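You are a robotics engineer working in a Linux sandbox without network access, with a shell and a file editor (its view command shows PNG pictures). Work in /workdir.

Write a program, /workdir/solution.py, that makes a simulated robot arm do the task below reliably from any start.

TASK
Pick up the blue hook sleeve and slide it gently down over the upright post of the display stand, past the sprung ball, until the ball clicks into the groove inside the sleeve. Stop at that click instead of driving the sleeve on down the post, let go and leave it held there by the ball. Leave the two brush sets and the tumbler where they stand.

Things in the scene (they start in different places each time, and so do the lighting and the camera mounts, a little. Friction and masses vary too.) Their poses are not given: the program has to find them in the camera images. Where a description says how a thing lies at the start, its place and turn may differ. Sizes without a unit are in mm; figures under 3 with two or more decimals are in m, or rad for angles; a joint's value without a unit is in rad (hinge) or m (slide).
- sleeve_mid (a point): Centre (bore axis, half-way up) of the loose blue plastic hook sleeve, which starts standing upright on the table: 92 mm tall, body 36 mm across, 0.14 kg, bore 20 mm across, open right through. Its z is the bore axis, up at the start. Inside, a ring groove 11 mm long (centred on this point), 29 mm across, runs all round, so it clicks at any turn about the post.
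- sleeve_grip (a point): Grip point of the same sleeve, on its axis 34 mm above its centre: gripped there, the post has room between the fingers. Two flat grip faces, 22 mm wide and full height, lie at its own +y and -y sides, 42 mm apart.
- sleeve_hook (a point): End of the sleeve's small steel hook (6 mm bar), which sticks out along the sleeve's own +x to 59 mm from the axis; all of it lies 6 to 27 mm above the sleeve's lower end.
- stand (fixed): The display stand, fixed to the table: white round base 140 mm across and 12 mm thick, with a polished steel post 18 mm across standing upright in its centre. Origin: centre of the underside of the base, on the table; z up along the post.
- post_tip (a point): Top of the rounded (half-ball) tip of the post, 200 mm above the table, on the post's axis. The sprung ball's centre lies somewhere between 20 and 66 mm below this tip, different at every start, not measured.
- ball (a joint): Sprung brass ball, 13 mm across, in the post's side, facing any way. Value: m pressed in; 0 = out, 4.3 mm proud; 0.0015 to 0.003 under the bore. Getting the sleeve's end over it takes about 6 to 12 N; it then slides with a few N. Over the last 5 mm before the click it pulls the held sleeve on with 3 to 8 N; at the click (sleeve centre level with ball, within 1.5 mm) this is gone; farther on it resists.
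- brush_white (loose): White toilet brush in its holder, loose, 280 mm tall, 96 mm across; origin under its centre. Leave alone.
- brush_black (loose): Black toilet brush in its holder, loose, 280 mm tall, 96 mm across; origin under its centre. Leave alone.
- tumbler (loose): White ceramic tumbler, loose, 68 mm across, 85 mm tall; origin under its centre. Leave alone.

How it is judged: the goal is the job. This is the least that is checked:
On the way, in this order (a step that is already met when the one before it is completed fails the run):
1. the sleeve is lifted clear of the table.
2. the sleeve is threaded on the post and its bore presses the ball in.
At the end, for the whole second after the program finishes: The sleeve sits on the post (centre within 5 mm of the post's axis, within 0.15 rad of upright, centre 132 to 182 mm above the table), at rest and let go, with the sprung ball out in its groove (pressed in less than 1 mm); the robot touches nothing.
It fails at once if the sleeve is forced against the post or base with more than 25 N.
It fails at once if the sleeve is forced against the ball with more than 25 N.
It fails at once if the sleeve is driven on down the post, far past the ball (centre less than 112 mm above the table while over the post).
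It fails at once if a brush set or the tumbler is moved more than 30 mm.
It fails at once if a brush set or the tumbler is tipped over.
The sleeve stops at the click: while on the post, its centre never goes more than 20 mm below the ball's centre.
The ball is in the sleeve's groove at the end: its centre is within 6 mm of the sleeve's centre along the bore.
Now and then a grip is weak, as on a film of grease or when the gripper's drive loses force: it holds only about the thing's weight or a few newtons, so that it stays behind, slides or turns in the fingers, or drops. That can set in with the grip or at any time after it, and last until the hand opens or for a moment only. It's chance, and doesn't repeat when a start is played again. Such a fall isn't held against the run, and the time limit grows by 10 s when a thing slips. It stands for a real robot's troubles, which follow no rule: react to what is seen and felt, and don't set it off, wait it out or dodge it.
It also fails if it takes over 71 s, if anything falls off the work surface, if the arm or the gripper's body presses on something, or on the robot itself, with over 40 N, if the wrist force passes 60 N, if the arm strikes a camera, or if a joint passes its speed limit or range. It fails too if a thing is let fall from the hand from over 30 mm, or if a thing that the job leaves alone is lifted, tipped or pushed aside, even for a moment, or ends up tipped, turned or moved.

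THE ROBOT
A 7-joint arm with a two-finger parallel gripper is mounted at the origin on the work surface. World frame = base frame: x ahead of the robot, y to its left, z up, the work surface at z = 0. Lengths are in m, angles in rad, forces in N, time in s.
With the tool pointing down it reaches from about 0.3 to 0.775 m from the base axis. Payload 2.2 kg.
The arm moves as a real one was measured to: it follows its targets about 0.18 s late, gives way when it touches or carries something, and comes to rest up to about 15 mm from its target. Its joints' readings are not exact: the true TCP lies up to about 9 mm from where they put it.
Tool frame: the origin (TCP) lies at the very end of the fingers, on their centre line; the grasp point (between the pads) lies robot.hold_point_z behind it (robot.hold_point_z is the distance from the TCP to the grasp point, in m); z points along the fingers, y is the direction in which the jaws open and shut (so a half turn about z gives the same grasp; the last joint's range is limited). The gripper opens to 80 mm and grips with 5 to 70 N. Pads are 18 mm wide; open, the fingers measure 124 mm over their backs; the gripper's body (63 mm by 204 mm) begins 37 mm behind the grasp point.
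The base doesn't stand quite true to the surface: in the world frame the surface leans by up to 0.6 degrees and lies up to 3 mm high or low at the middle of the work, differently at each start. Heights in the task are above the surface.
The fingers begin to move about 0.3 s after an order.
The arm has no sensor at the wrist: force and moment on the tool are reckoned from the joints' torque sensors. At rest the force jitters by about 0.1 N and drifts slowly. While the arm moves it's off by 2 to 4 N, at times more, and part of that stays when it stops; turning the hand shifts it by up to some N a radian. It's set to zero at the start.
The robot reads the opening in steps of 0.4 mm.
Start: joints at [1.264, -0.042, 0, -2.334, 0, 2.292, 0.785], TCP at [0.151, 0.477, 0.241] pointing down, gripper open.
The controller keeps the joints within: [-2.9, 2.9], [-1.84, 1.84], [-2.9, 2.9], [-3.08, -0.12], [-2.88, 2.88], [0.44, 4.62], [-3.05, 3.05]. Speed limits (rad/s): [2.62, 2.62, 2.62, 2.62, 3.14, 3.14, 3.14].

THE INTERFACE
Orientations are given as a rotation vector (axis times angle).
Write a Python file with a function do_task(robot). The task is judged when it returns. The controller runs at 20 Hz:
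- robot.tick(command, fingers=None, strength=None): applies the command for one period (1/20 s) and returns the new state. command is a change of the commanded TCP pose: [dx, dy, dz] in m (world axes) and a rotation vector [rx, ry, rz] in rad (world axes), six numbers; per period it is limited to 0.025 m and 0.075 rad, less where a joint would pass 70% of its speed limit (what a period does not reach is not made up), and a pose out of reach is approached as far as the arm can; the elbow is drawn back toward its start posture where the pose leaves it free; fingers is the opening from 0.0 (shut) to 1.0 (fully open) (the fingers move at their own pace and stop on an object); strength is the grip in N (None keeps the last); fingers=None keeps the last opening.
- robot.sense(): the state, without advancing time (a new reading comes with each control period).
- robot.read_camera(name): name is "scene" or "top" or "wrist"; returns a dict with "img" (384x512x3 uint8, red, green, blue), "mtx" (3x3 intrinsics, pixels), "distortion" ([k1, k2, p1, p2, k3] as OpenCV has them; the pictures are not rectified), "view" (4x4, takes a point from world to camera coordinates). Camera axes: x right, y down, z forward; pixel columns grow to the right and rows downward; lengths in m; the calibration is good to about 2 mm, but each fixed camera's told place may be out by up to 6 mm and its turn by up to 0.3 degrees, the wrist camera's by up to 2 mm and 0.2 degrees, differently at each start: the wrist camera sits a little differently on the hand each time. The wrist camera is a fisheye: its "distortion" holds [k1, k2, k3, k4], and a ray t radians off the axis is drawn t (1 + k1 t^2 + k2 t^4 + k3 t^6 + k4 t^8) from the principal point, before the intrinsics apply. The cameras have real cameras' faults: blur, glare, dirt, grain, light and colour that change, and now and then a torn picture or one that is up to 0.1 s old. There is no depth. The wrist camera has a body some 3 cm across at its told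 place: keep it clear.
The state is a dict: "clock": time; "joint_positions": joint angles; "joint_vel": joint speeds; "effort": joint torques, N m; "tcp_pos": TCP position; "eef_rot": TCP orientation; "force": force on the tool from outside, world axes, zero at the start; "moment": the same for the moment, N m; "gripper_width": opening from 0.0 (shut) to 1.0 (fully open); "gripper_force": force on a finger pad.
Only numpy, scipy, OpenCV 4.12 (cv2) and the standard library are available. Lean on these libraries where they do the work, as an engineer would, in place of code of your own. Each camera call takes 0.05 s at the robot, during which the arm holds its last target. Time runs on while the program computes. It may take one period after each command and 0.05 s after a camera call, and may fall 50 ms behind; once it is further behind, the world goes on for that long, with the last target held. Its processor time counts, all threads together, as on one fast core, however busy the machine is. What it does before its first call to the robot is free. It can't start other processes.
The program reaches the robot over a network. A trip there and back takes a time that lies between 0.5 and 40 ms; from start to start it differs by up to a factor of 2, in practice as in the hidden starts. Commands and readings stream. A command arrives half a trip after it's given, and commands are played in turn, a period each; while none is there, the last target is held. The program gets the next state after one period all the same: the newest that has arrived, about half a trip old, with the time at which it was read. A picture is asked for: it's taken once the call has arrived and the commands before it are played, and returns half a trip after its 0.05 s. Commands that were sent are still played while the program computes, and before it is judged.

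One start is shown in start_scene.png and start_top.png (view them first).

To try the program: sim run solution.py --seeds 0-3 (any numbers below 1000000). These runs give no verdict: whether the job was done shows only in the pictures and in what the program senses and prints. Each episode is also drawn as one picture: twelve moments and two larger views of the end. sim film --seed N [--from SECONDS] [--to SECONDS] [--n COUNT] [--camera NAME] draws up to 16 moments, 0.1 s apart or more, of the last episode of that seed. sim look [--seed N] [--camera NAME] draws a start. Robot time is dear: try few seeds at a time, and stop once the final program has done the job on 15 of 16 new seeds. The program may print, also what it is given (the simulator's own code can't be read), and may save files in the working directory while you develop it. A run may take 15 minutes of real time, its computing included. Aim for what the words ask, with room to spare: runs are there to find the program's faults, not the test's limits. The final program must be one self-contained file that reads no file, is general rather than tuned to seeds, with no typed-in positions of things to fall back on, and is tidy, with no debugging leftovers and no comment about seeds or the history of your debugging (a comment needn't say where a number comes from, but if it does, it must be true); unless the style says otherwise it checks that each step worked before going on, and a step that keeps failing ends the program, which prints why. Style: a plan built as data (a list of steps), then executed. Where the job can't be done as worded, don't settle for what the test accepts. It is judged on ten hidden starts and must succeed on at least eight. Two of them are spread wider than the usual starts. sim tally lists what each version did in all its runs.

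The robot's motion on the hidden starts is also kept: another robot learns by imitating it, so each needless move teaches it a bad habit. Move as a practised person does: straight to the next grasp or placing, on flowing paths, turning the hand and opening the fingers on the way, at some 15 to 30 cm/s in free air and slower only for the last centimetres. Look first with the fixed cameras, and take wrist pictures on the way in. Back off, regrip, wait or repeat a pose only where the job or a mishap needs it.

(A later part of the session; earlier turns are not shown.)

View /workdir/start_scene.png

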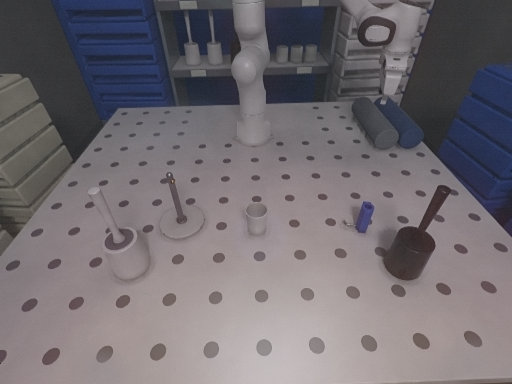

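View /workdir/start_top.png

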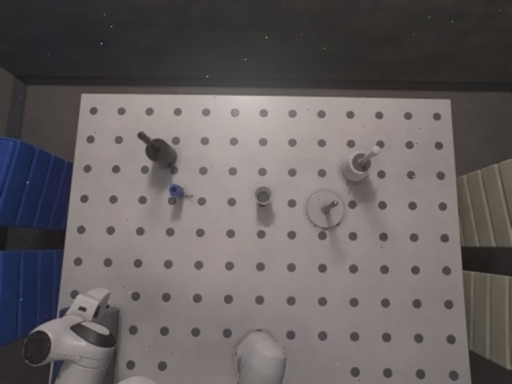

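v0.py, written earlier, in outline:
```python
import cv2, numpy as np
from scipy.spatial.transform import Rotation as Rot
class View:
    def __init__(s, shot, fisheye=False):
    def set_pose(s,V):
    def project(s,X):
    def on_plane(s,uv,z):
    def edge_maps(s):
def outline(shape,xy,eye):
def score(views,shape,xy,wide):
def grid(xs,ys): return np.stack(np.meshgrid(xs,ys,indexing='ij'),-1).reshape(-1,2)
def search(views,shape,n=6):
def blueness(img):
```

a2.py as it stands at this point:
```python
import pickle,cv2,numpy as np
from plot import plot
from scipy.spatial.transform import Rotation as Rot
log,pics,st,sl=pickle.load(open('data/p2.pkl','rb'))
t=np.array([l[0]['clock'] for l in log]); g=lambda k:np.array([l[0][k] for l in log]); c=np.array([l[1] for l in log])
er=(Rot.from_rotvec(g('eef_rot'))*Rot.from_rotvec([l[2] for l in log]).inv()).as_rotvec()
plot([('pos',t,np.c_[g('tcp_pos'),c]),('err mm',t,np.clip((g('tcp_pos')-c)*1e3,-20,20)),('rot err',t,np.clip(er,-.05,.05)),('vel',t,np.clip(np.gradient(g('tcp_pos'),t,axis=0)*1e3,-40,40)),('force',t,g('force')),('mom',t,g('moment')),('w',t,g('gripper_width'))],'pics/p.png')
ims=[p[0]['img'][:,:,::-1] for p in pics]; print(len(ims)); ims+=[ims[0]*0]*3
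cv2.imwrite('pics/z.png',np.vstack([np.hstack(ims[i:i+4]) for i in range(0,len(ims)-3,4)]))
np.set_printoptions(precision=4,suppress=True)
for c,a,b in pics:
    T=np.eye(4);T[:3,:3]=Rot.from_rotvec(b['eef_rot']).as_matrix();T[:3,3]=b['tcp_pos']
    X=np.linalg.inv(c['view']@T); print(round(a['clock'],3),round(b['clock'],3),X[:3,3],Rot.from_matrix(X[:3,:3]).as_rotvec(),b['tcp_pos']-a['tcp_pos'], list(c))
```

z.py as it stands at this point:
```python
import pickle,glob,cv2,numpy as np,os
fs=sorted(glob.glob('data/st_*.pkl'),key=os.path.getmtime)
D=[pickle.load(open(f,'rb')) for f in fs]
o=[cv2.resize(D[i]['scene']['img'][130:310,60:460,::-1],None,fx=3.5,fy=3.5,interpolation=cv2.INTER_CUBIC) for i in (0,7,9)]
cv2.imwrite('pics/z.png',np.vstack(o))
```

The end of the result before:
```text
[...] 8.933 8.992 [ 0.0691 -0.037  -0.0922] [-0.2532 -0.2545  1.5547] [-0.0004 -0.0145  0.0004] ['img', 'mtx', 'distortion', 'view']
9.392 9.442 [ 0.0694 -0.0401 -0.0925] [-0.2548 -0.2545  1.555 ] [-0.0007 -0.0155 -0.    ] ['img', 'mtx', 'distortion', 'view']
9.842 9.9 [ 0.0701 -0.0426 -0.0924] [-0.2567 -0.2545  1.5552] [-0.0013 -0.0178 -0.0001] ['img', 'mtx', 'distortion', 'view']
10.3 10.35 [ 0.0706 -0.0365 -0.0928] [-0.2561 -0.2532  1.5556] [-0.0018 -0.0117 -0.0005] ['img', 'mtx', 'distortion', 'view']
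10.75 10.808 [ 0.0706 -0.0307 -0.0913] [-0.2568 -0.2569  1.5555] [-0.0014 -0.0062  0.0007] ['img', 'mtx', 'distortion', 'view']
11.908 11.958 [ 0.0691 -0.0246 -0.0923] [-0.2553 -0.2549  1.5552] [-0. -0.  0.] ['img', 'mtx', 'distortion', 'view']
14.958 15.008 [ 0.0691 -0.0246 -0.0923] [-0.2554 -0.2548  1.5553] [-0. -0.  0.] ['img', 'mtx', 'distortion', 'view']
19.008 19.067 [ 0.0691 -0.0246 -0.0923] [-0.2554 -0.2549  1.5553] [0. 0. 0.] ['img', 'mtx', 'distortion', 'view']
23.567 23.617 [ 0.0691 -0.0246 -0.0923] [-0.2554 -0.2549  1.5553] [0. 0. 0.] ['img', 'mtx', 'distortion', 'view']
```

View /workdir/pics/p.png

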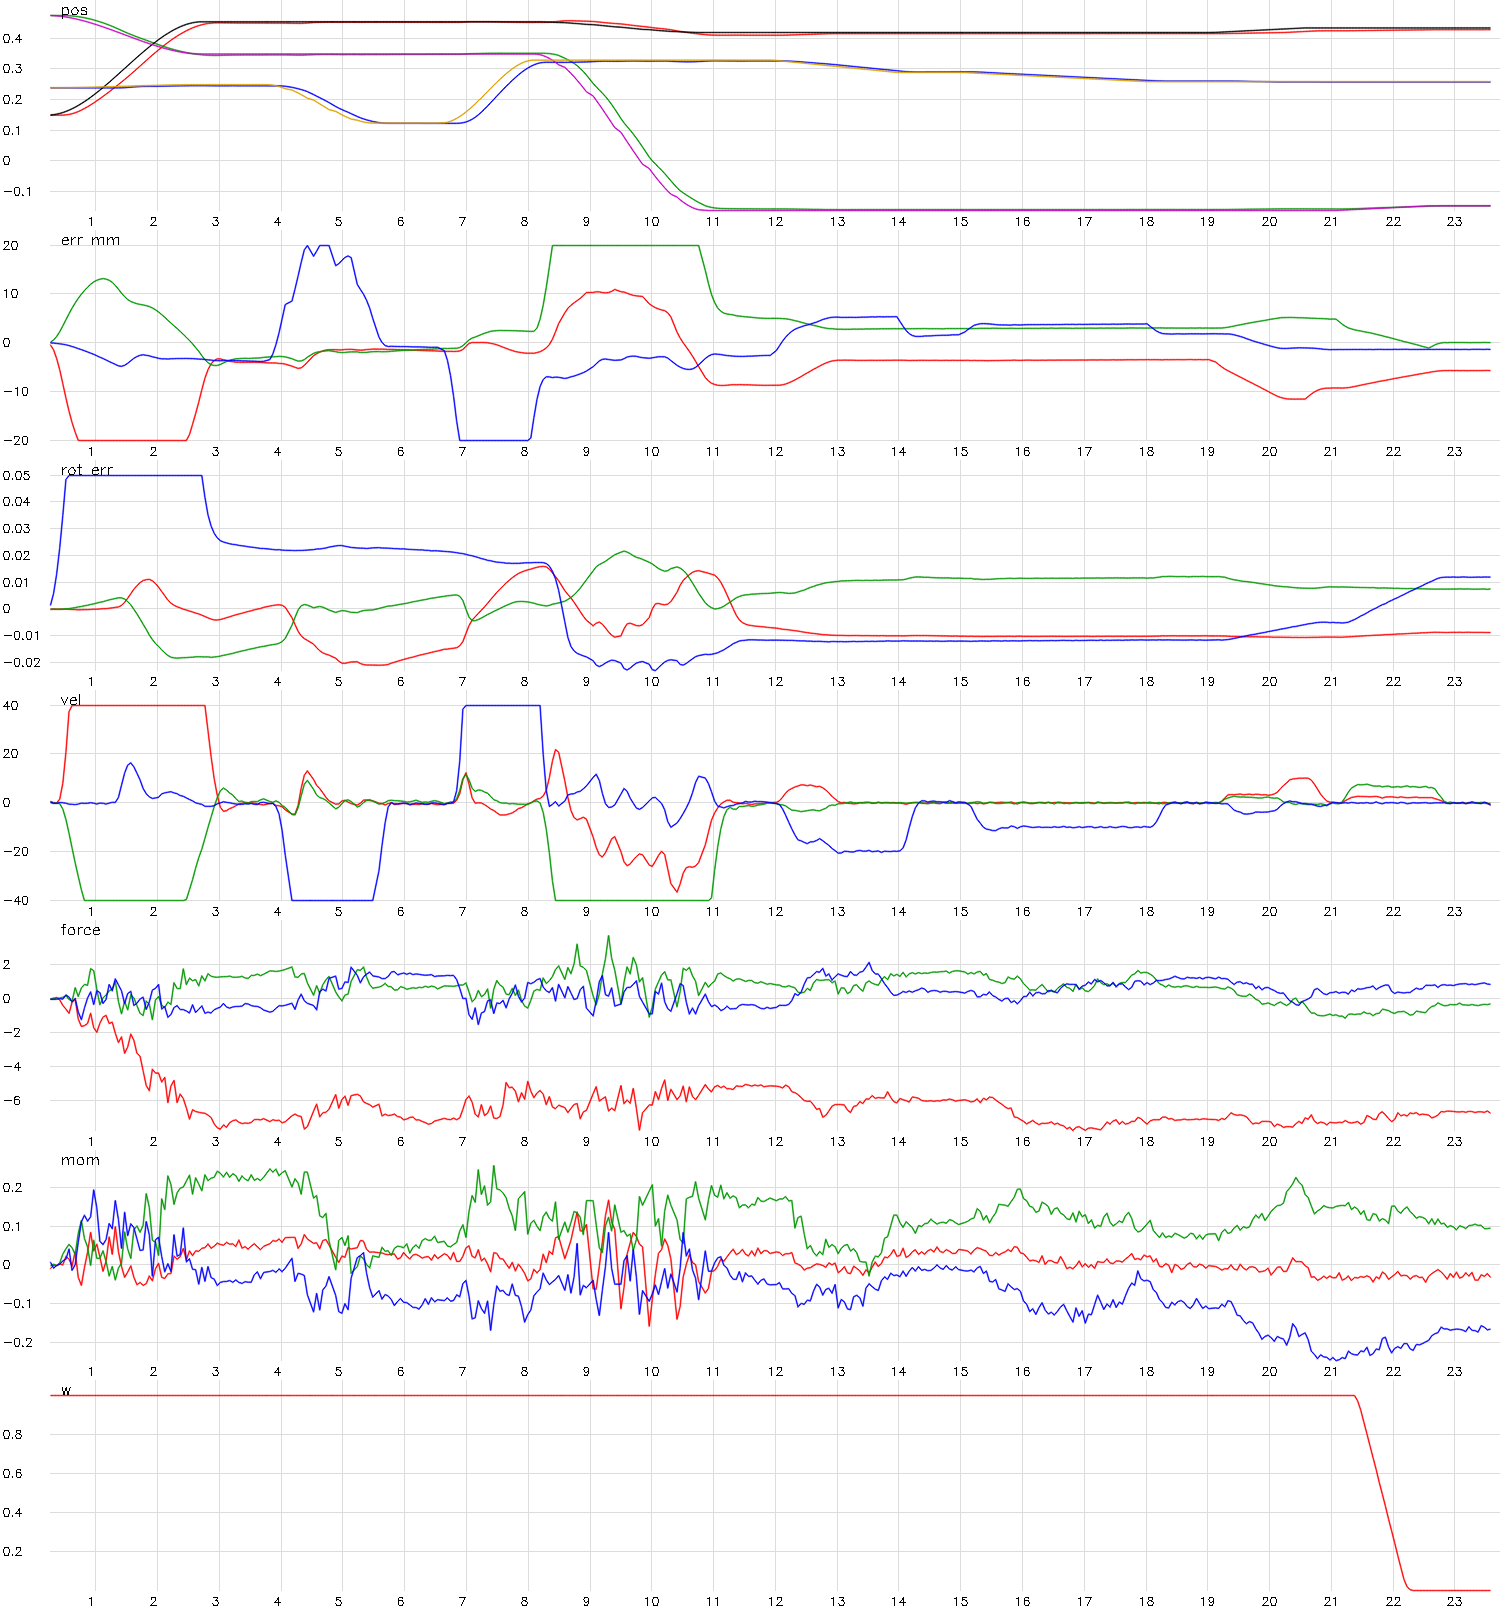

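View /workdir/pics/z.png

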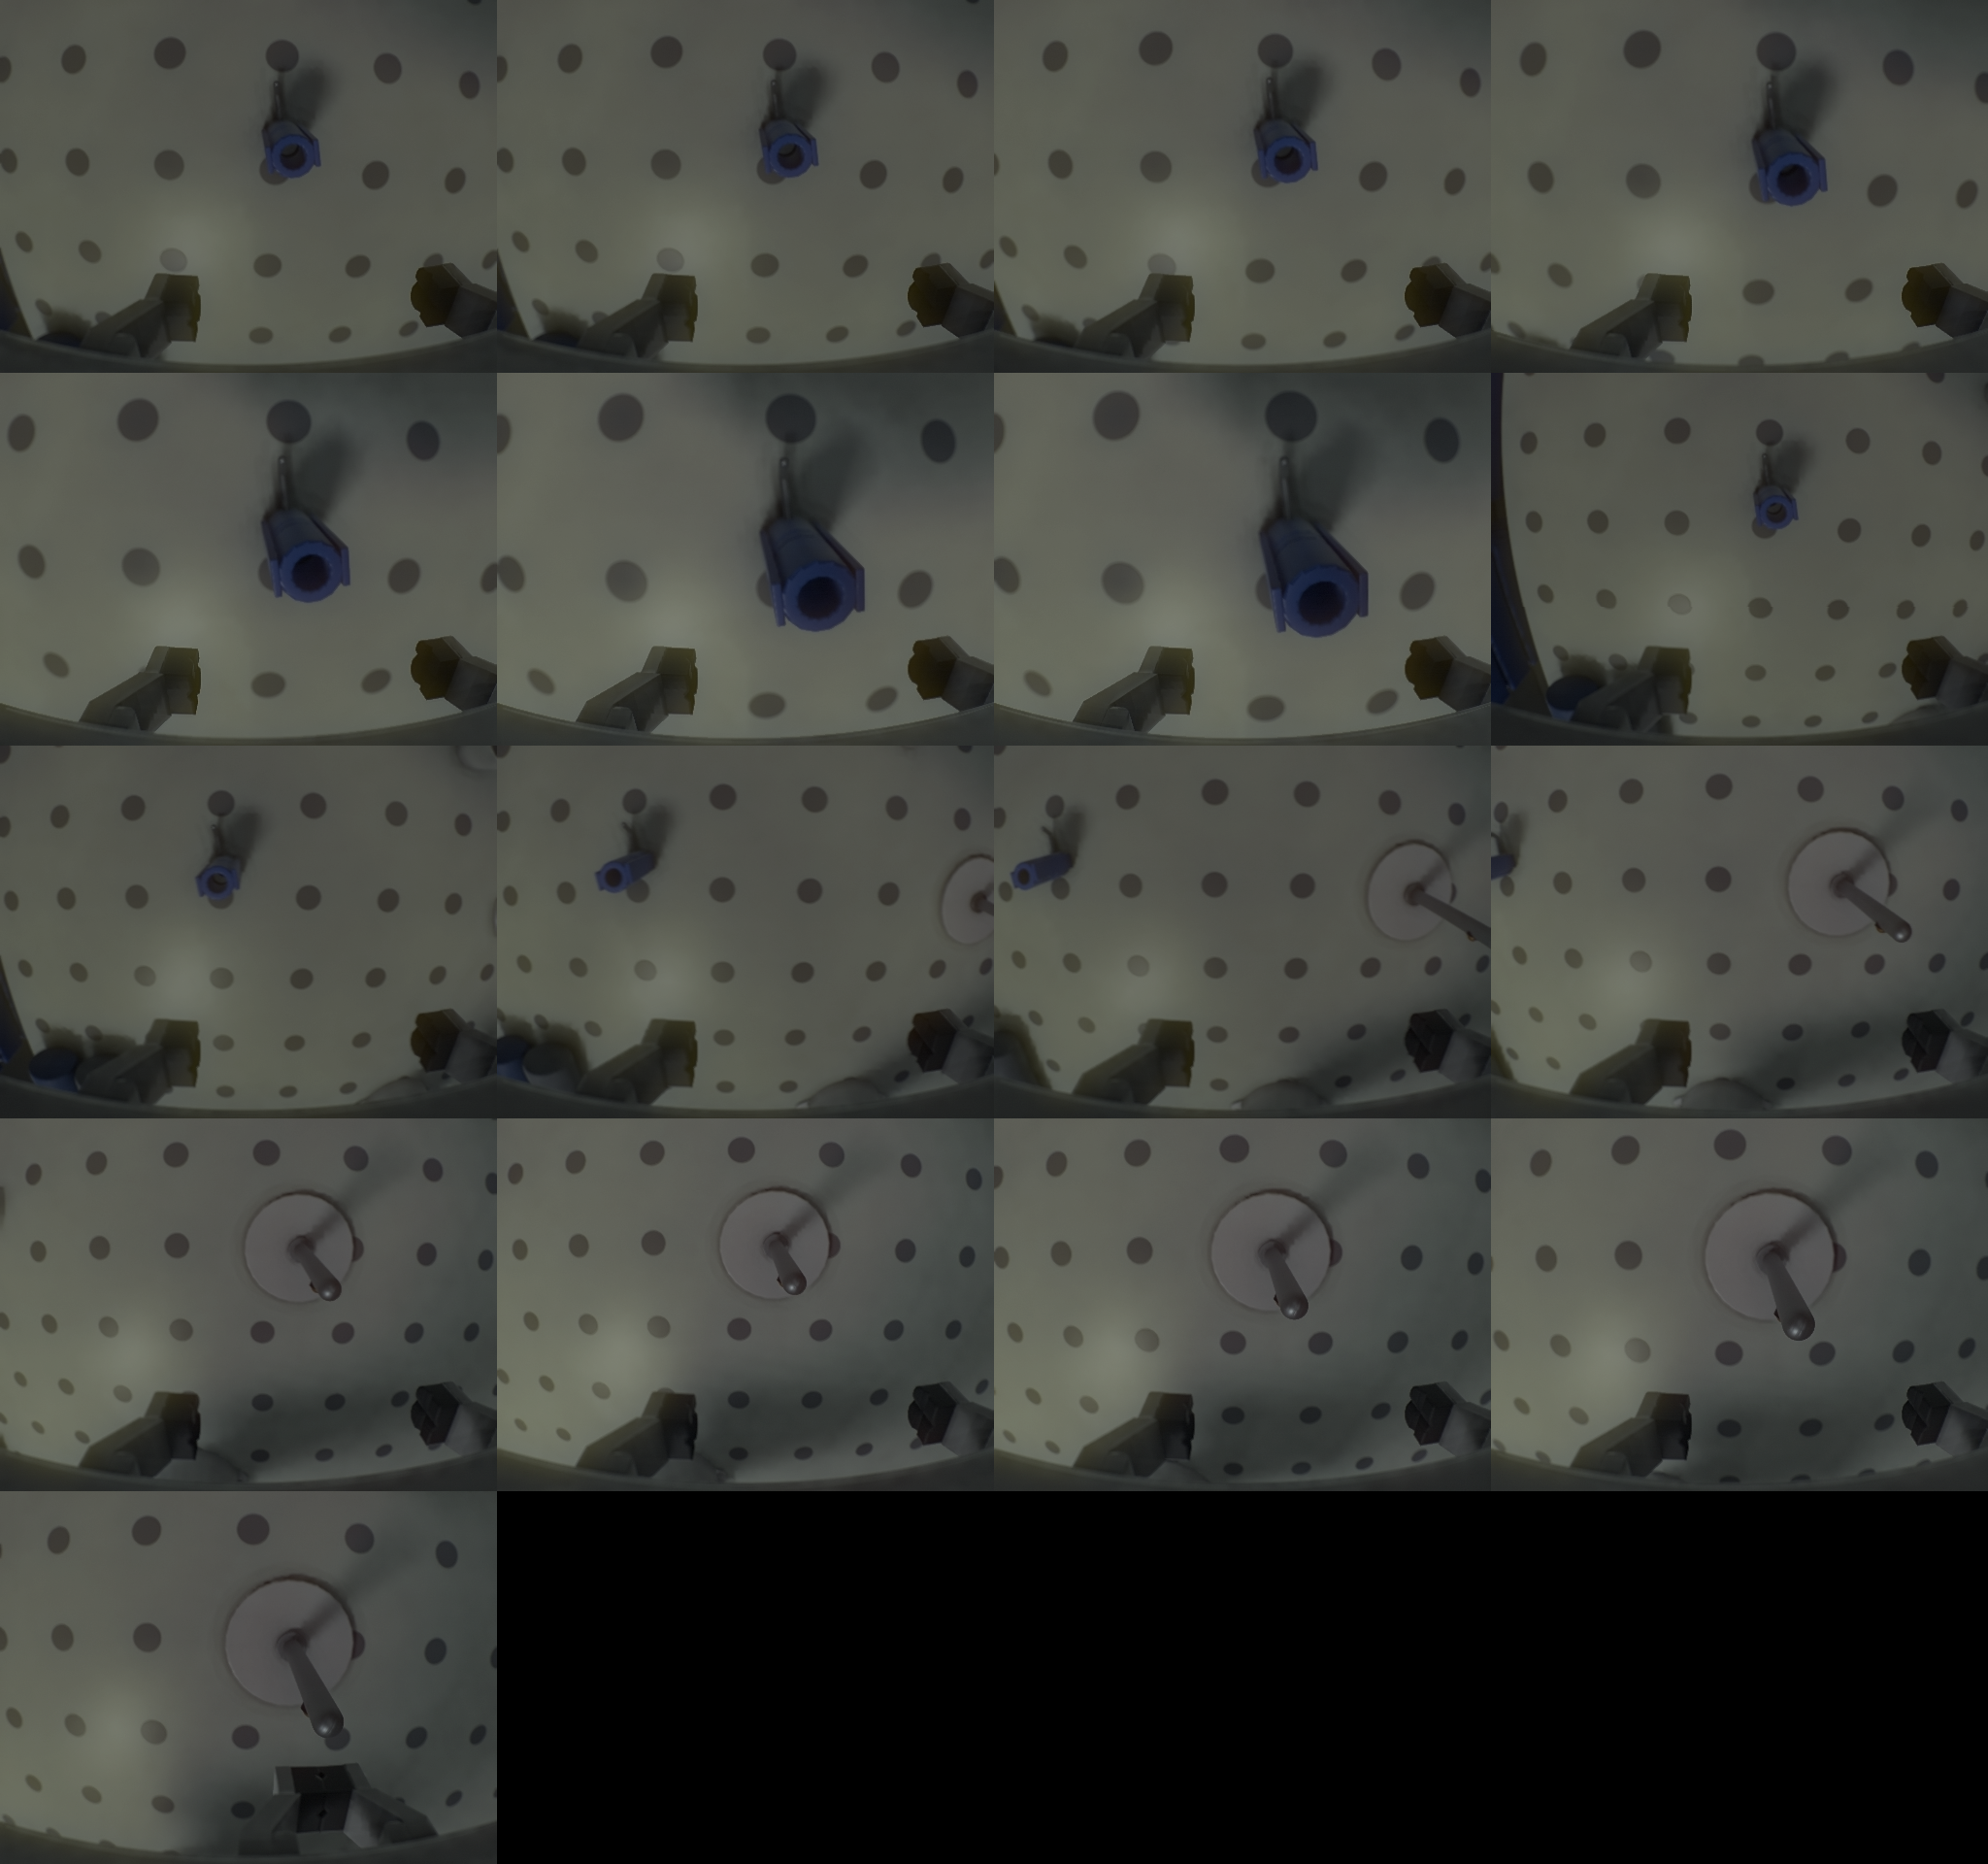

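```bash
cd /workdir; cat > z.py <<'E'
import pickle,cv2,numpy as np
from v0 import *
log,pics,st,sl=pickle.load(open('data/p2.pkl','rb'))
o=[]
for i in (6,13):
    v=View(pics[i][0],True); im=v.img[90:330,290:470]
    b=np.clip((blueness(v.img)[90:330,290:470]+.2)*250,0,255).astype(np.uint8)
    o+=[np.clip(im[:,:,::-1]*2.2,0,255).astype(np.uint8)]+([cv2.cvtColor(b,8)] if i==6 else [])
cv2.imwrite('pics/z.png',cv2.resize(np.hstack(o),None,fx=3.5,fy=3.5,interpolation=cv2.INTER_CUBIC))
E
python3 z.py
cat > fb.py <<'E'
from v0 import *
import pickle,glob,os
from scipy.optimize import minimize
fs=sorted(glob.glob('data/st_*.pkl'),key=os.path.getmtime); S=[]
for f in fs[:8]:
    d=pickle.load(open(f,'rb')); vs=[View(d['scene']),View(d['top'])]
    for v in vs: v.edge_maps()
    r=search(vs,BRUSH,12); a=r[0][1]; b=[c for s,c in r if np.linalg.norm(c-a)>.3][0]; S+=[(vs,a),(vs,b)]
def sh(p): return dict(rings=[(p[0],p[1],16),(p[2],p[3],6),(p[7],p[1],12)],sides=[(p[4],.015,p[0],p[1]-.01,5),(p[5],.15,p[6],.26,7)])
G=grid(*[np.arange(-.02,.0201,.002)]*2)
def f(p): return np.mean([score([v],sh(p),c+G,False).max() for vs,c in S for v in vs])
p=np.array([.046,.105,.013,.28,.048,.008,.013,.035]); b=f(p)
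for it in range(3):
  for i in range(8):
    for d in (.001,-.001,.003,-.003,.008,-.008):
        q=p.copy();q[i]+=d;s=f(q)
        if s>b:p,b=q,s
  print(p,b)
E
python3 fb.py
```

View /workdir/pics/z.png

```text
[0.034 0.117 0.013 0.276 0.047 0.004 0.012 0.035] 0.572261
[0.035 0.117 0.012 0.276 0.046 0.005 0.011 0.035] 0.5811418
[0.035 0.116 0.011 0.276 0.046 0.006 0.01  0.035] 0.5822153
```

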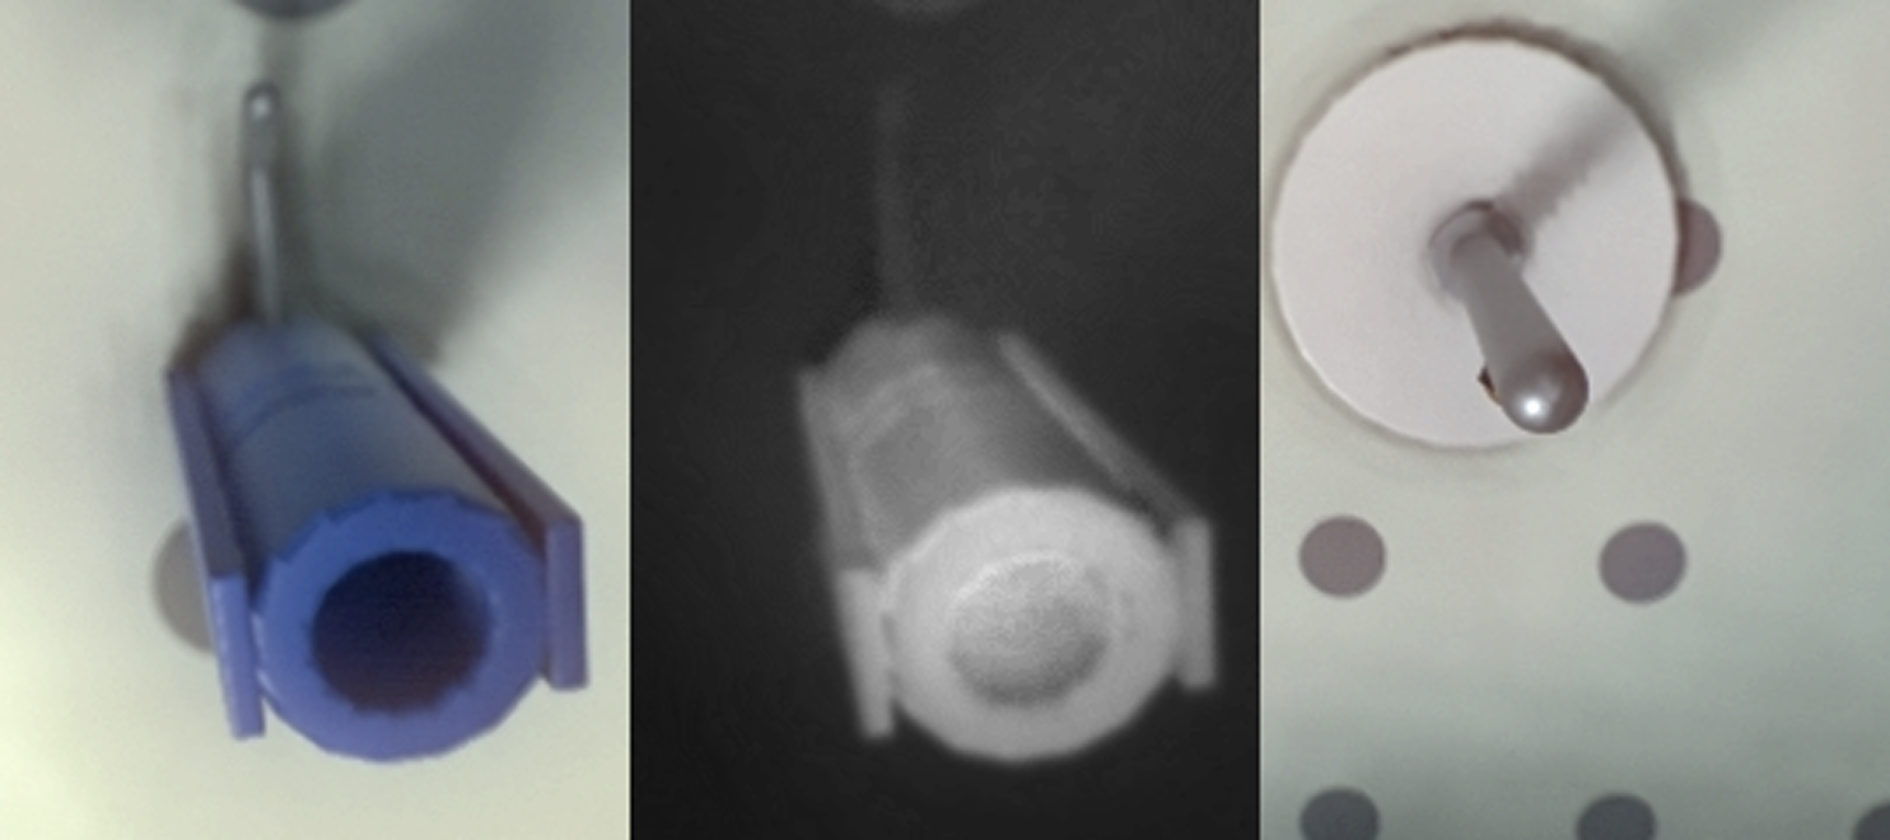

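```bash
cd /workdir; cat > p_head.py <<'E'
"""Pick up the hook sleeve and slide it down the stand's post until the ball clicks in.

The fixed cameras give the layout. The wrist camera measures the sleeve and the post against
the hand, by fitting their edges. The click is felt in the vertical force.
"""
from collections import deque, namedtuple

import cv2
import numpy as np
from scipy.spatial.transform import Rotation as Rot

DT = 0.05
UP = np.array([0.0, 0.0, 1.0])

# Sizes, m.
SLEEVE_HALF, SLEEVE_R, BORE_R = 0.046, 0.018, 0.010
FLAT_HALF, FLAT_IN, FLAT_OUT = 0.011, 0.017, 0.021
POST_TOP, POST_R, BASE_R, BASE_TOP = 0.200, 0.009, 0.070, 0.012
BALL_DEPTH = (0.020, 0.066)         # ball's centre below the post's tip
JAW_SPAN = 0.080
PALM = 0.037                        # gripper's body behind the grasp point


class Failed(Exception):
    """A step did not work; `resume` names the step to go on from, if there is one."""

    def __init__(self, why, resume=None):
        super().__init__(why)
        self.resume = resume


# ---------------------------------------------------------------- geometry

class Pose(namedtuple("Pose", "p R")):
    """A rigid frame: origin p and rotation matrix R."""

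    def __matmul__(self, other):
        return Pose(self.p + self.R @ other.p, self.R @ other.R)

    def inv(self):
        return Pose(-self.R.T @ self.p, self.R.T)

    def apply(self, points):
        return np.asarray(points) @ self.R.T + self.p

    def moved(self, shift, rotvec=(0, 0, 0)):
        return Pose(self.p + shift, turn(rotvec) @ self.R)

    @property
    def axis(self):
        return self.R[:, 2]


def turn(rotvec):
    return cv2.Rodrigues(np.array(rotvec, float))[0]


def turn_between(start, end):
    return Rot.from_matrix(end @ start.T).as_rotvec()


def heading(R):
    return np.arctan2(R[1, 0], R[0, 0])


def pointing_down(yaw):
    return turn(UP * yaw) @ np.diag([1.0, -1.0, -1.0])


def wrap(angle):
    return (angle + np.pi) % (2 * np.pi) - np.pi


def norm(v):
    return float(np.linalg.norm(v))


def limited(v, size):
    return v * min(1.0, size / (norm(v) + 1e-12))


def grid(*axes):
    return np.stack(np.meshgrid(*axes, indexing="ij"), -1).reshape(-1, len(axes))


def span(half, step):
    n = int(round(half / step))
    return np.arange(-n, n + 1) * step


def median_pose(poses):
    last = poses[-1]
    twist = np.median([turn_between(last.R, q.R) for q in poses], axis=0)
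    return Pose(np.median([q.p for q in poses], axis=0), turn(twist) @ last.R)


E
cat > p_vis.py <<'E'
# ---------------------------------------------------------------- pictures

class View:
    """A rectified picture and the pinhole camera that goes with it."""

    maps = {}

    def __init__(self, name, shot):
        K, lens = np.array(shot["mtx"], float), np.array(shot["distortion"], float)
        self.K = K.copy()
        if name == "wrist":
            self.K[:2, 2] += (64, 32)
        if name not in self.maps:
            make, size = ((cv2.fisheye.initUndistortRectifyMap, (640, 448)) if name == "wrist"
                          else (cv2.initUndistortRectifyMap, (512, 384)))
            self.maps[name] = make(K, lens, np.eye(3), self.K, size, cv2.CV_16SC2)
        self.img = cv2.remap(shot["img"], *self.maps[name], cv2.INTER_LINEAR,
                             borderMode=cv2.BORDER_REPLICATE)
        view = np.array(shot["view"], float)
        self.camera = Pose(view[:3, 3], view[:3, :3]).inv()
        self.P = self.K @ view[:3]
        self._edges = None

    def project(self, points):
        flat = np.ascontiguousarray(points).reshape(-1, 1, 3)
        return cv2.perspectiveTransform(flat, self.P).reshape(points.shape[:-1] + (2,))

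    def edges(self):
        """Per pixel, the edge's doubled direction as a vector; its length nears 1 on a clear edge."""
        if self._edges is None:
            img = cv2.log(cv2.GaussianBlur(self.img.astype(np.float32), (5, 5), 0.8) + 12)
            gx = cv2.Sobel(img, -1, 1, 0, scale=1 / 8)
            gy = cv2.Sobel(img, -1, 0, 1, scale=1 / 8)
            mean = np.full((1, 3), 1 / 3, np.float32)
            xx, yy, xy = (cv2.transform(m, mean) for m in (gx * gx, gy * gy, gx * gy))
            size = cv2.sqrt(xx + yy) + 1e-6
            scale = 1 / (size * (size + 0.012 + 2 * np.median(size[::7, ::7])))
            self._edges = cv2.merge([(xx - yy) * scale, 2 * xy * scale])
        return self._edges

    def blueness(self):
        img = cv2.log(cv2.GaussianBlur(self.img.astype(np.float32), (5, 5), 1.0) + 8)
        return cv2.transform(img, np.float32([[-0.4, -0.6, 1.0]]))


def sample(image, pixels):
    """Values of an image at an (n, m, 2) array of pixels; zero outside it."""
    return cv2.remap(image, pixels.astype(np.float32, copy=False), None, cv2.INTER_LINEAR)


def edge_pixels(view, points, tangents):
    """Where edge points are drawn, and the edges' unit normals there."""
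    pixels = view.project(points)
    along = view.project(points + 0.001 * tangents) - pixels
    along /= np.hypot(along[..., :1], along[..., 1:]) + 1e-9
    return pixels, np.stack([-along[..., 1], along[..., 0]], -1)


def edge_strength(edges, pixels, normals):
    found = sample(edges, pixels)
    nx, ny = normals[..., 0], normals[..., 1]
    return found[..., 0] * (nx * nx - ny * ny) + found[..., 1] * (2 * nx * ny)


# ---------------------------------------------------------------- edge models
# Each returns points on the edges that can be seen from `eye`, and the edges' directions,
# all in the thing's own frame.

def ring(radius, z, count):
    a = (np.arange(count) + 0.5) * 2 * np.pi / count
    return (np.c_[radius * np.cos(a), radius * np.sin(a), np.full(count, z)],
            np.c_[-np.sin(a), np.cos(a), np.zeros(count)])


def line(start, end, count):
    start, way = np.array(start), np.subtract(end, start)
    return (start + np.outer((np.arange(count) + 0.5) / count, way),
            np.tile(way / norm(way), (count, 1)))


def flanks(radius, z0, z1, count, eye):
    """The two outline edges of a cylinder about z."""
    bearing = np.arctan2(eye[1], eye[0])
    half = np.arccos(min(1.0, radius / (norm(eye[:2]) + 1e-9)))
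    feet = [(radius * np.cos(a), radius * np.sin(a)) for a in (bearing - half, bearing + half)]
    return [line((*foot, z0), (*foot, z1), count) for foot in feet]


def join(parts):
    return tuple(np.vstack(column) for column in zip(*parts))


SIGHT_STEPS = np.geomspace(0.001, 0.11, 22)[:, None, None]


def hidden(points, eye, solid):
    rays = eye - points
    rays /= np.linalg.norm(rays, axis=1, keepdims=True)
    return solid(points + SIGHT_STEPS * rays).any(axis=0)


def in_sleeve(q, grow=-0.0002):
    x, y, z = np.abs(np.moveaxis(q, -1, 0))
    return (z < SLEEVE_HALF + grow) & (
        (np.hypot(x, y) < SLEEVE_R + grow)
        | ((x < FLAT_HALF + grow) & (y > FLAT_IN - grow) & (y < FLAT_OUT + grow)))


def fixed_sleeve_edges():
    parts = []
    for z in (-SLEEVE_HALF, SLEEVE_HALF):
        points, tangents = ring(SLEEVE_R, z, 40)
        free = np.abs(points[:, 1]) < FLAT_IN - 0.001
        parts += [(points[free], tangents[free]), ring(BORE_R, z, 20)]
        for s in (-1, 1):
            parts.append(line((-FLAT_HALF, s * FLAT_OUT, z), (FLAT_HALF, s * FLAT_OUT, z), 8))
            parts += [line((x, s * FLAT_IN, z), (x, s * FLAT_OUT, z), 2)
                      for x in (-FLAT_HALF, FLAT_HALF)]
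    for x, y in grid([-FLAT_HALF, FLAT_HALF], [-FLAT_OUT, FLAT_OUT]):
        parts.append(line((x, y, -SLEEVE_HALF), (x, y, SLEEVE_HALF), 16))
    return join(parts)


SLEEVE_EDGES = fixed_sleeve_edges()


def sleeve_edges(eye):
    """Origin at the sleeve's centre."""
    points, tangents = join([SLEEVE_EDGES] + flanks(SLEEVE_R, -SLEEVE_HALF, SLEEVE_HALF, 12, eye))
    seen = ~hidden(points, eye, in_sleeve)
    return points[seen], tangents[seen]


def stand_edges(eye):
    """Origin at the post's tip."""
    centre = -POST_R * UP
    sight = eye - centre
    tilt = turn(np.cross(UP, sight) / norm(sight[:2]) * np.arccos(sight[2] / norm(sight)))
    cap, cap_tangents = (part @ tilt.T for part in ring(POST_R, POST_R ** 2 / norm(sight), 40))
    upper = cap[:, 2] > 0
    rim, rim_tangents = ring(BASE_R, BASE_TOP - POST_TOP, 64)
    behind = np.abs(np.cross(eye - rim, rim * (1, 1, 0))[:, 2]) < 1.5 * POST_R * np.linalg.norm(
        (eye - rim)[:, :2], axis=1)
    behind &= rim[:, :2] @ eye[:2] < 0
    return join([(cap[upper] + centre, cap_tangents[upper]), (rim[~behind], rim_tangents[~behind])]
                + flanks(POST_R, 0.04 - POST_TOP, -POST_R, 22, eye))


def in_hand(q, opening):
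    """The fingers and the gripper's body, with a margin; q in the tool frame."""
    x, y, z = np.abs(q[..., 0]), np.abs(q[..., 1]) - opening / 2, q[..., 2]
    fingers = (z < 0.002) & (x < 0.012 - 0.06 * z) & (y > -0.002) & (y < 0.014 - 0.4 * z)
    return fingers | ((z < -0.042) & (x < 0.034))


# ---------------------------------------------------------------- fitting a model to a picture

Fit = namedtuple("Fit", "pose support")


def visible_edges(view, model, pose, blocked):
    eye = view.camera.p
    points, tangents = model(pose.inv().apply(eye))
    points, tangents = pose.apply(points), tangents @ pose.R.T
    pixels, normals = edge_pixels(view, points, tangents)
    keep = np.all((pixels > 8) & (pixels < np.subtract(view.img.shape[1::-1], 8)), axis=1)
    if blocked is not None:
        keep &= ~blocked(points, eye)
    return points[keep], pixels[keep], normals[keep]


def pixel_rates(view, points):
    """d(pixel) / d(point), as (n, 2, 3)."""
    depth = points @ view.P[2, :3] + view.P[2, 3]
    return (view.P[:2, :3] - view.project(points)[:, :, None] * view.P[2, :3]) / depth[:, None, None]


def best_match(view, model, poses, shifts, blocked=None):
    """Of all the poses, each tried at all the shifts, the one whose edges the picture shows best."""
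    edges = cv2.GaussianBlur(view.edges(), (5, 5), 1.0)
    best = Fit(poses[0], -1.0)
    for pose in poses:
        points, pixels, normals = visible_edges(view, model, pose, blocked)
        if len(points) < 30:
            continue
        drift = (shifts @ pixel_rates(view, points).reshape(-1, 3).T).reshape(len(shifts), -1, 2)
        scores = edge_strength(edges, pixels + drift, normals.astype(np.float32)).mean(axis=1)
        if scores.max() > best.support:
            best = Fit(pose.moved(shifts[scores.argmax()]), float(scores.max()))
    return best


def refine(view, model, pose, prior, slack, blocked=None, reaches=(5, 4, 3, 2, 2)):
    """Pull the model's edges onto the picture's by robust Gauss-Newton steps.

    `slack` holds the standard deviations of shift and turn about `prior`, along the prior's axes.
    The fit's support is the share of the model's edge points that lie on an edge in the picture.
    """
    frame = np.kron(np.eye(2), prior.R)
    stiffness = frame @ np.diag(1 / np.square(slack)) @ frame.T
    support = 0.0
    for reach in reaches:
        points, pixels, normals = visible_edges(view, model, pose, blocked)
        if len(points) < 30:
            return Fit(pose, 0.0)
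        offsets = span(reach + 0.5, 0.5)
        profile = edge_strength(view.edges(), pixels[:, None] + offsets[:, None] * normals[:, None],
                                normals[:, None])
        sharp = np.maximum(profile, 0) / (1.05 - profile)
        peak = 1 + (sharp * np.exp(-0.5 * (offsets / reach) ** 2))[:, 1:-1].argmax(axis=1)
        rows = np.arange(len(points))
        low, top, high = (sharp[rows, peak + k] for k in (-1, 0, 1))
        gap = offsets[peak] + 0.5 * np.clip(
            0.5 * (high - low) / np.maximum(2 * top - low - high, 1e-6), -1, 1)
        clear = np.clip((profile[rows, peak] - 0.1) / 0.4, 0, 1)
        pull = np.einsum("nk,nkj->nj", normals, pixel_rates(view, points))
        J = np.c_[pull, np.cross(points - pose.p, pull)]
        off_prior = np.r_[prior.p - pose.p, turn_between(pose.R, prior.R)]
        step = np.zeros(6)
        for _ in range(4):
            weight = clear / (1 + ((gap - J @ step) / (0.3 * reach)) ** 2)
            step = np.linalg.solve(J.T * weight @ J + stiffness,
                                   J.T @ (weight * gap) + stiffness @ off_prior)
        pose = pose.moved(step[:3], step[3:])
        support = float(np.mean((np.abs(gap - J @ step) < 1.2) & (clear > 0.25)))
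    return Fit(pose, support)


E
cat > dbg.py <<'E'
import cv2,numpy as np
def draw(S,view,items,size=220,zoom=2):
    g=np.percentile(view.img,98); im=np.clip(view.img[:,:,::-1]*(240/g),0,255).astype(np.uint8)
    P=[S.visible_edges(view,m,p,b)[1] for m,p,b in items]; a=np.vstack(P)
    c=(a.min(0)+a.max(0))/2 if len(a) else np.array([320,220]); o=np.clip(c-size/2,0,np.subtract(im.shape[1::-1],size)).astype(int)
    im=cv2.resize(im[o[1]:o[1]+size,o[0]:o[0]+size],None,fx=zoom,fy=zoom,interpolation=cv2.INTER_CUBIC)
    for q in a: cv2.circle(im,tuple((((q-o+.5)*zoom-.5)*16).astype(int)),14,(0,0,255),-1,cv2.LINE_AA,4)
    return im
def sheet(ims,n,fn='pics/z.png'):
    ims=ims+[ims[0]*0]*(-len(ims)%n); cv2.imwrite(fn,np.vstack([np.hstack(ims[i:i+n]) for i in range(0,len(ims),n)]))
E
cat p_head.py p_vis.py > v1.py; cat > t1.py <<'E'
import v1 as S,pickle,time
from v1 import *
from dbg import *
cv2.setNumThreads(1); np.set_printoptions(precision=4,suppress=True)
log,pics,st,sl=pickle.load(open('data/p2.pkl','rb')); ims=[]
for i,(c,a,b) in enumerate(pics):
    t=time.time(); v=View('wrist',c); v.edges(); t1=time.time()
    if i<9:
        m=sleeve_edges; p0=Pose(np.r_[sl,.046],np.eye(3))
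        f0=best_match(v,m,[p0.moved(0,UP*y) for y in np.arange(-6,6)*np.pi/12],grid(span(.018,.002),span(.018,.002),[0])); t2=time.time()
        f=refine(v,m,f0.pose,f0.pose,[.01,.01,.01,.012,.012,.3])
    elif i>10:
        m=stand_edges; p0=Pose(np.r_[st,.2],np.eye(3))
        f0=best_match(v,m,[p0],grid(span(.02,.002),span(.02,.002),span(.008,.008))); t2=time.time()
        f=refine(v,m,f0.pose,f0.pose,[.01,.01,.01,.015,.015,.01])
    else: continue
    print(i,np.round([t1-t,t2-t1,time.time()-t2],3),round(f0.support,2),f0.pose.p,round(f.support,2),f.pose.p,Rot.from_matrix(f.pose.R).as_rotvec())
    ims.append(draw(S,v,[(m,f.pose,None)]))
sheet(ims[::2],4)
E
OMP_NUM_THREADS=1 python3 t1.py
```

View /workdir/pics/z.png

```text
0 [0.126 0.036 0.012] 0.51 [0.463 0.336 0.046] 0.82 [0.4642 0.3364 0.048 ] [-0.0166 -0.0032  0.1852]
1 [0.037 0.039 0.013] 0.52 [0.463 0.336 0.046] 0.82 [0.4642 0.3365 0.0481] [-0.0164 -0.0024  0.183 ]
2 [0.035 0.039 0.013] 0.52 [0.463 0.336 0.046] 0.82 [0.464  0.3366 0.0481] [-0.0181 -0.0053  0.1967]
3 [0.035 0.04  0.013] 0.51 [0.463 0.338 0.046] 0.8 [0.4632 0.3373 0.0474] [-0.0156 -0.0045  0.1909]
4 [0.034 0.041 0.014] 0.54 [0.461 0.338 0.046] 0.78 [0.4623 0.3378 0.0475] [-0.0133 -0.0052  0.1963]
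5 [0.036 0.044 0.014] 0.58 [0.461 0.338 0.046] 0.8 [0.4615 0.338  0.0466] [-0.0109 -0.0094  0.2157]
6 [0.036 0.044 0.014] 0.58 [0.461 0.338 0.046] 0.8 [0.4615 0.3382 0.0473] [-0.0125 -0.008   0.2053]
7 [0.036 0.041 0.015] 0.5 [0.465 0.334 0.046] 0.77 [0.4655 0.334  0.0433] [-0.0131 -0.0026  0.1598]
8 [0.036 0.041 0.014] 0.51 [0.467 0.334 0.046] 0.72 [0.4663 0.3343 0.0417] [-0.0043  0.0045  0.224 ]
11 [0.034 0.009 0.011] 0.68 [ 0.418 -0.17   0.2  ] 0.93 [ 0.4173 -0.169   0.1987] [-0.0109 -0.0076 -0.    ]
12 [0.034 0.01  0.014] 0.6 [ 0.422 -0.166  0.208] 0.9 [ 0.4181 -0.1679  0.197 ] [-0.0157 -0.0024  0.    ]
13 [0.039 0.006 0.009] 0.58 [ 0.418 -0.17   0.192] 0.91 [ 0.4182 -0.1677  0.1964] [-0.0163 -0.0018 -0.    ]
14 [0.025 0.01  0.013] 0.58 [ 0.418 -0.168  0.2  ] 0.93 [ 0.4178 -0.1665  0.1977] [-0.0162 -0.0034 -0.    ]
15 [0.037 0.007 0.01 ] 0.59 [ 0.418 -0.166  0.2  ] 0.93 [ 0.4176 -0.1657  0.1982] [-0.0152 -0.0048 -0.    ]
16 [0.032 0.007 0.009] 0.59 [ 0.418 -0.166  0.2  ] 0.95 [ 0.417  -0.1659  0.1986] [-0.0132 -0.0071 -0.    ]
```

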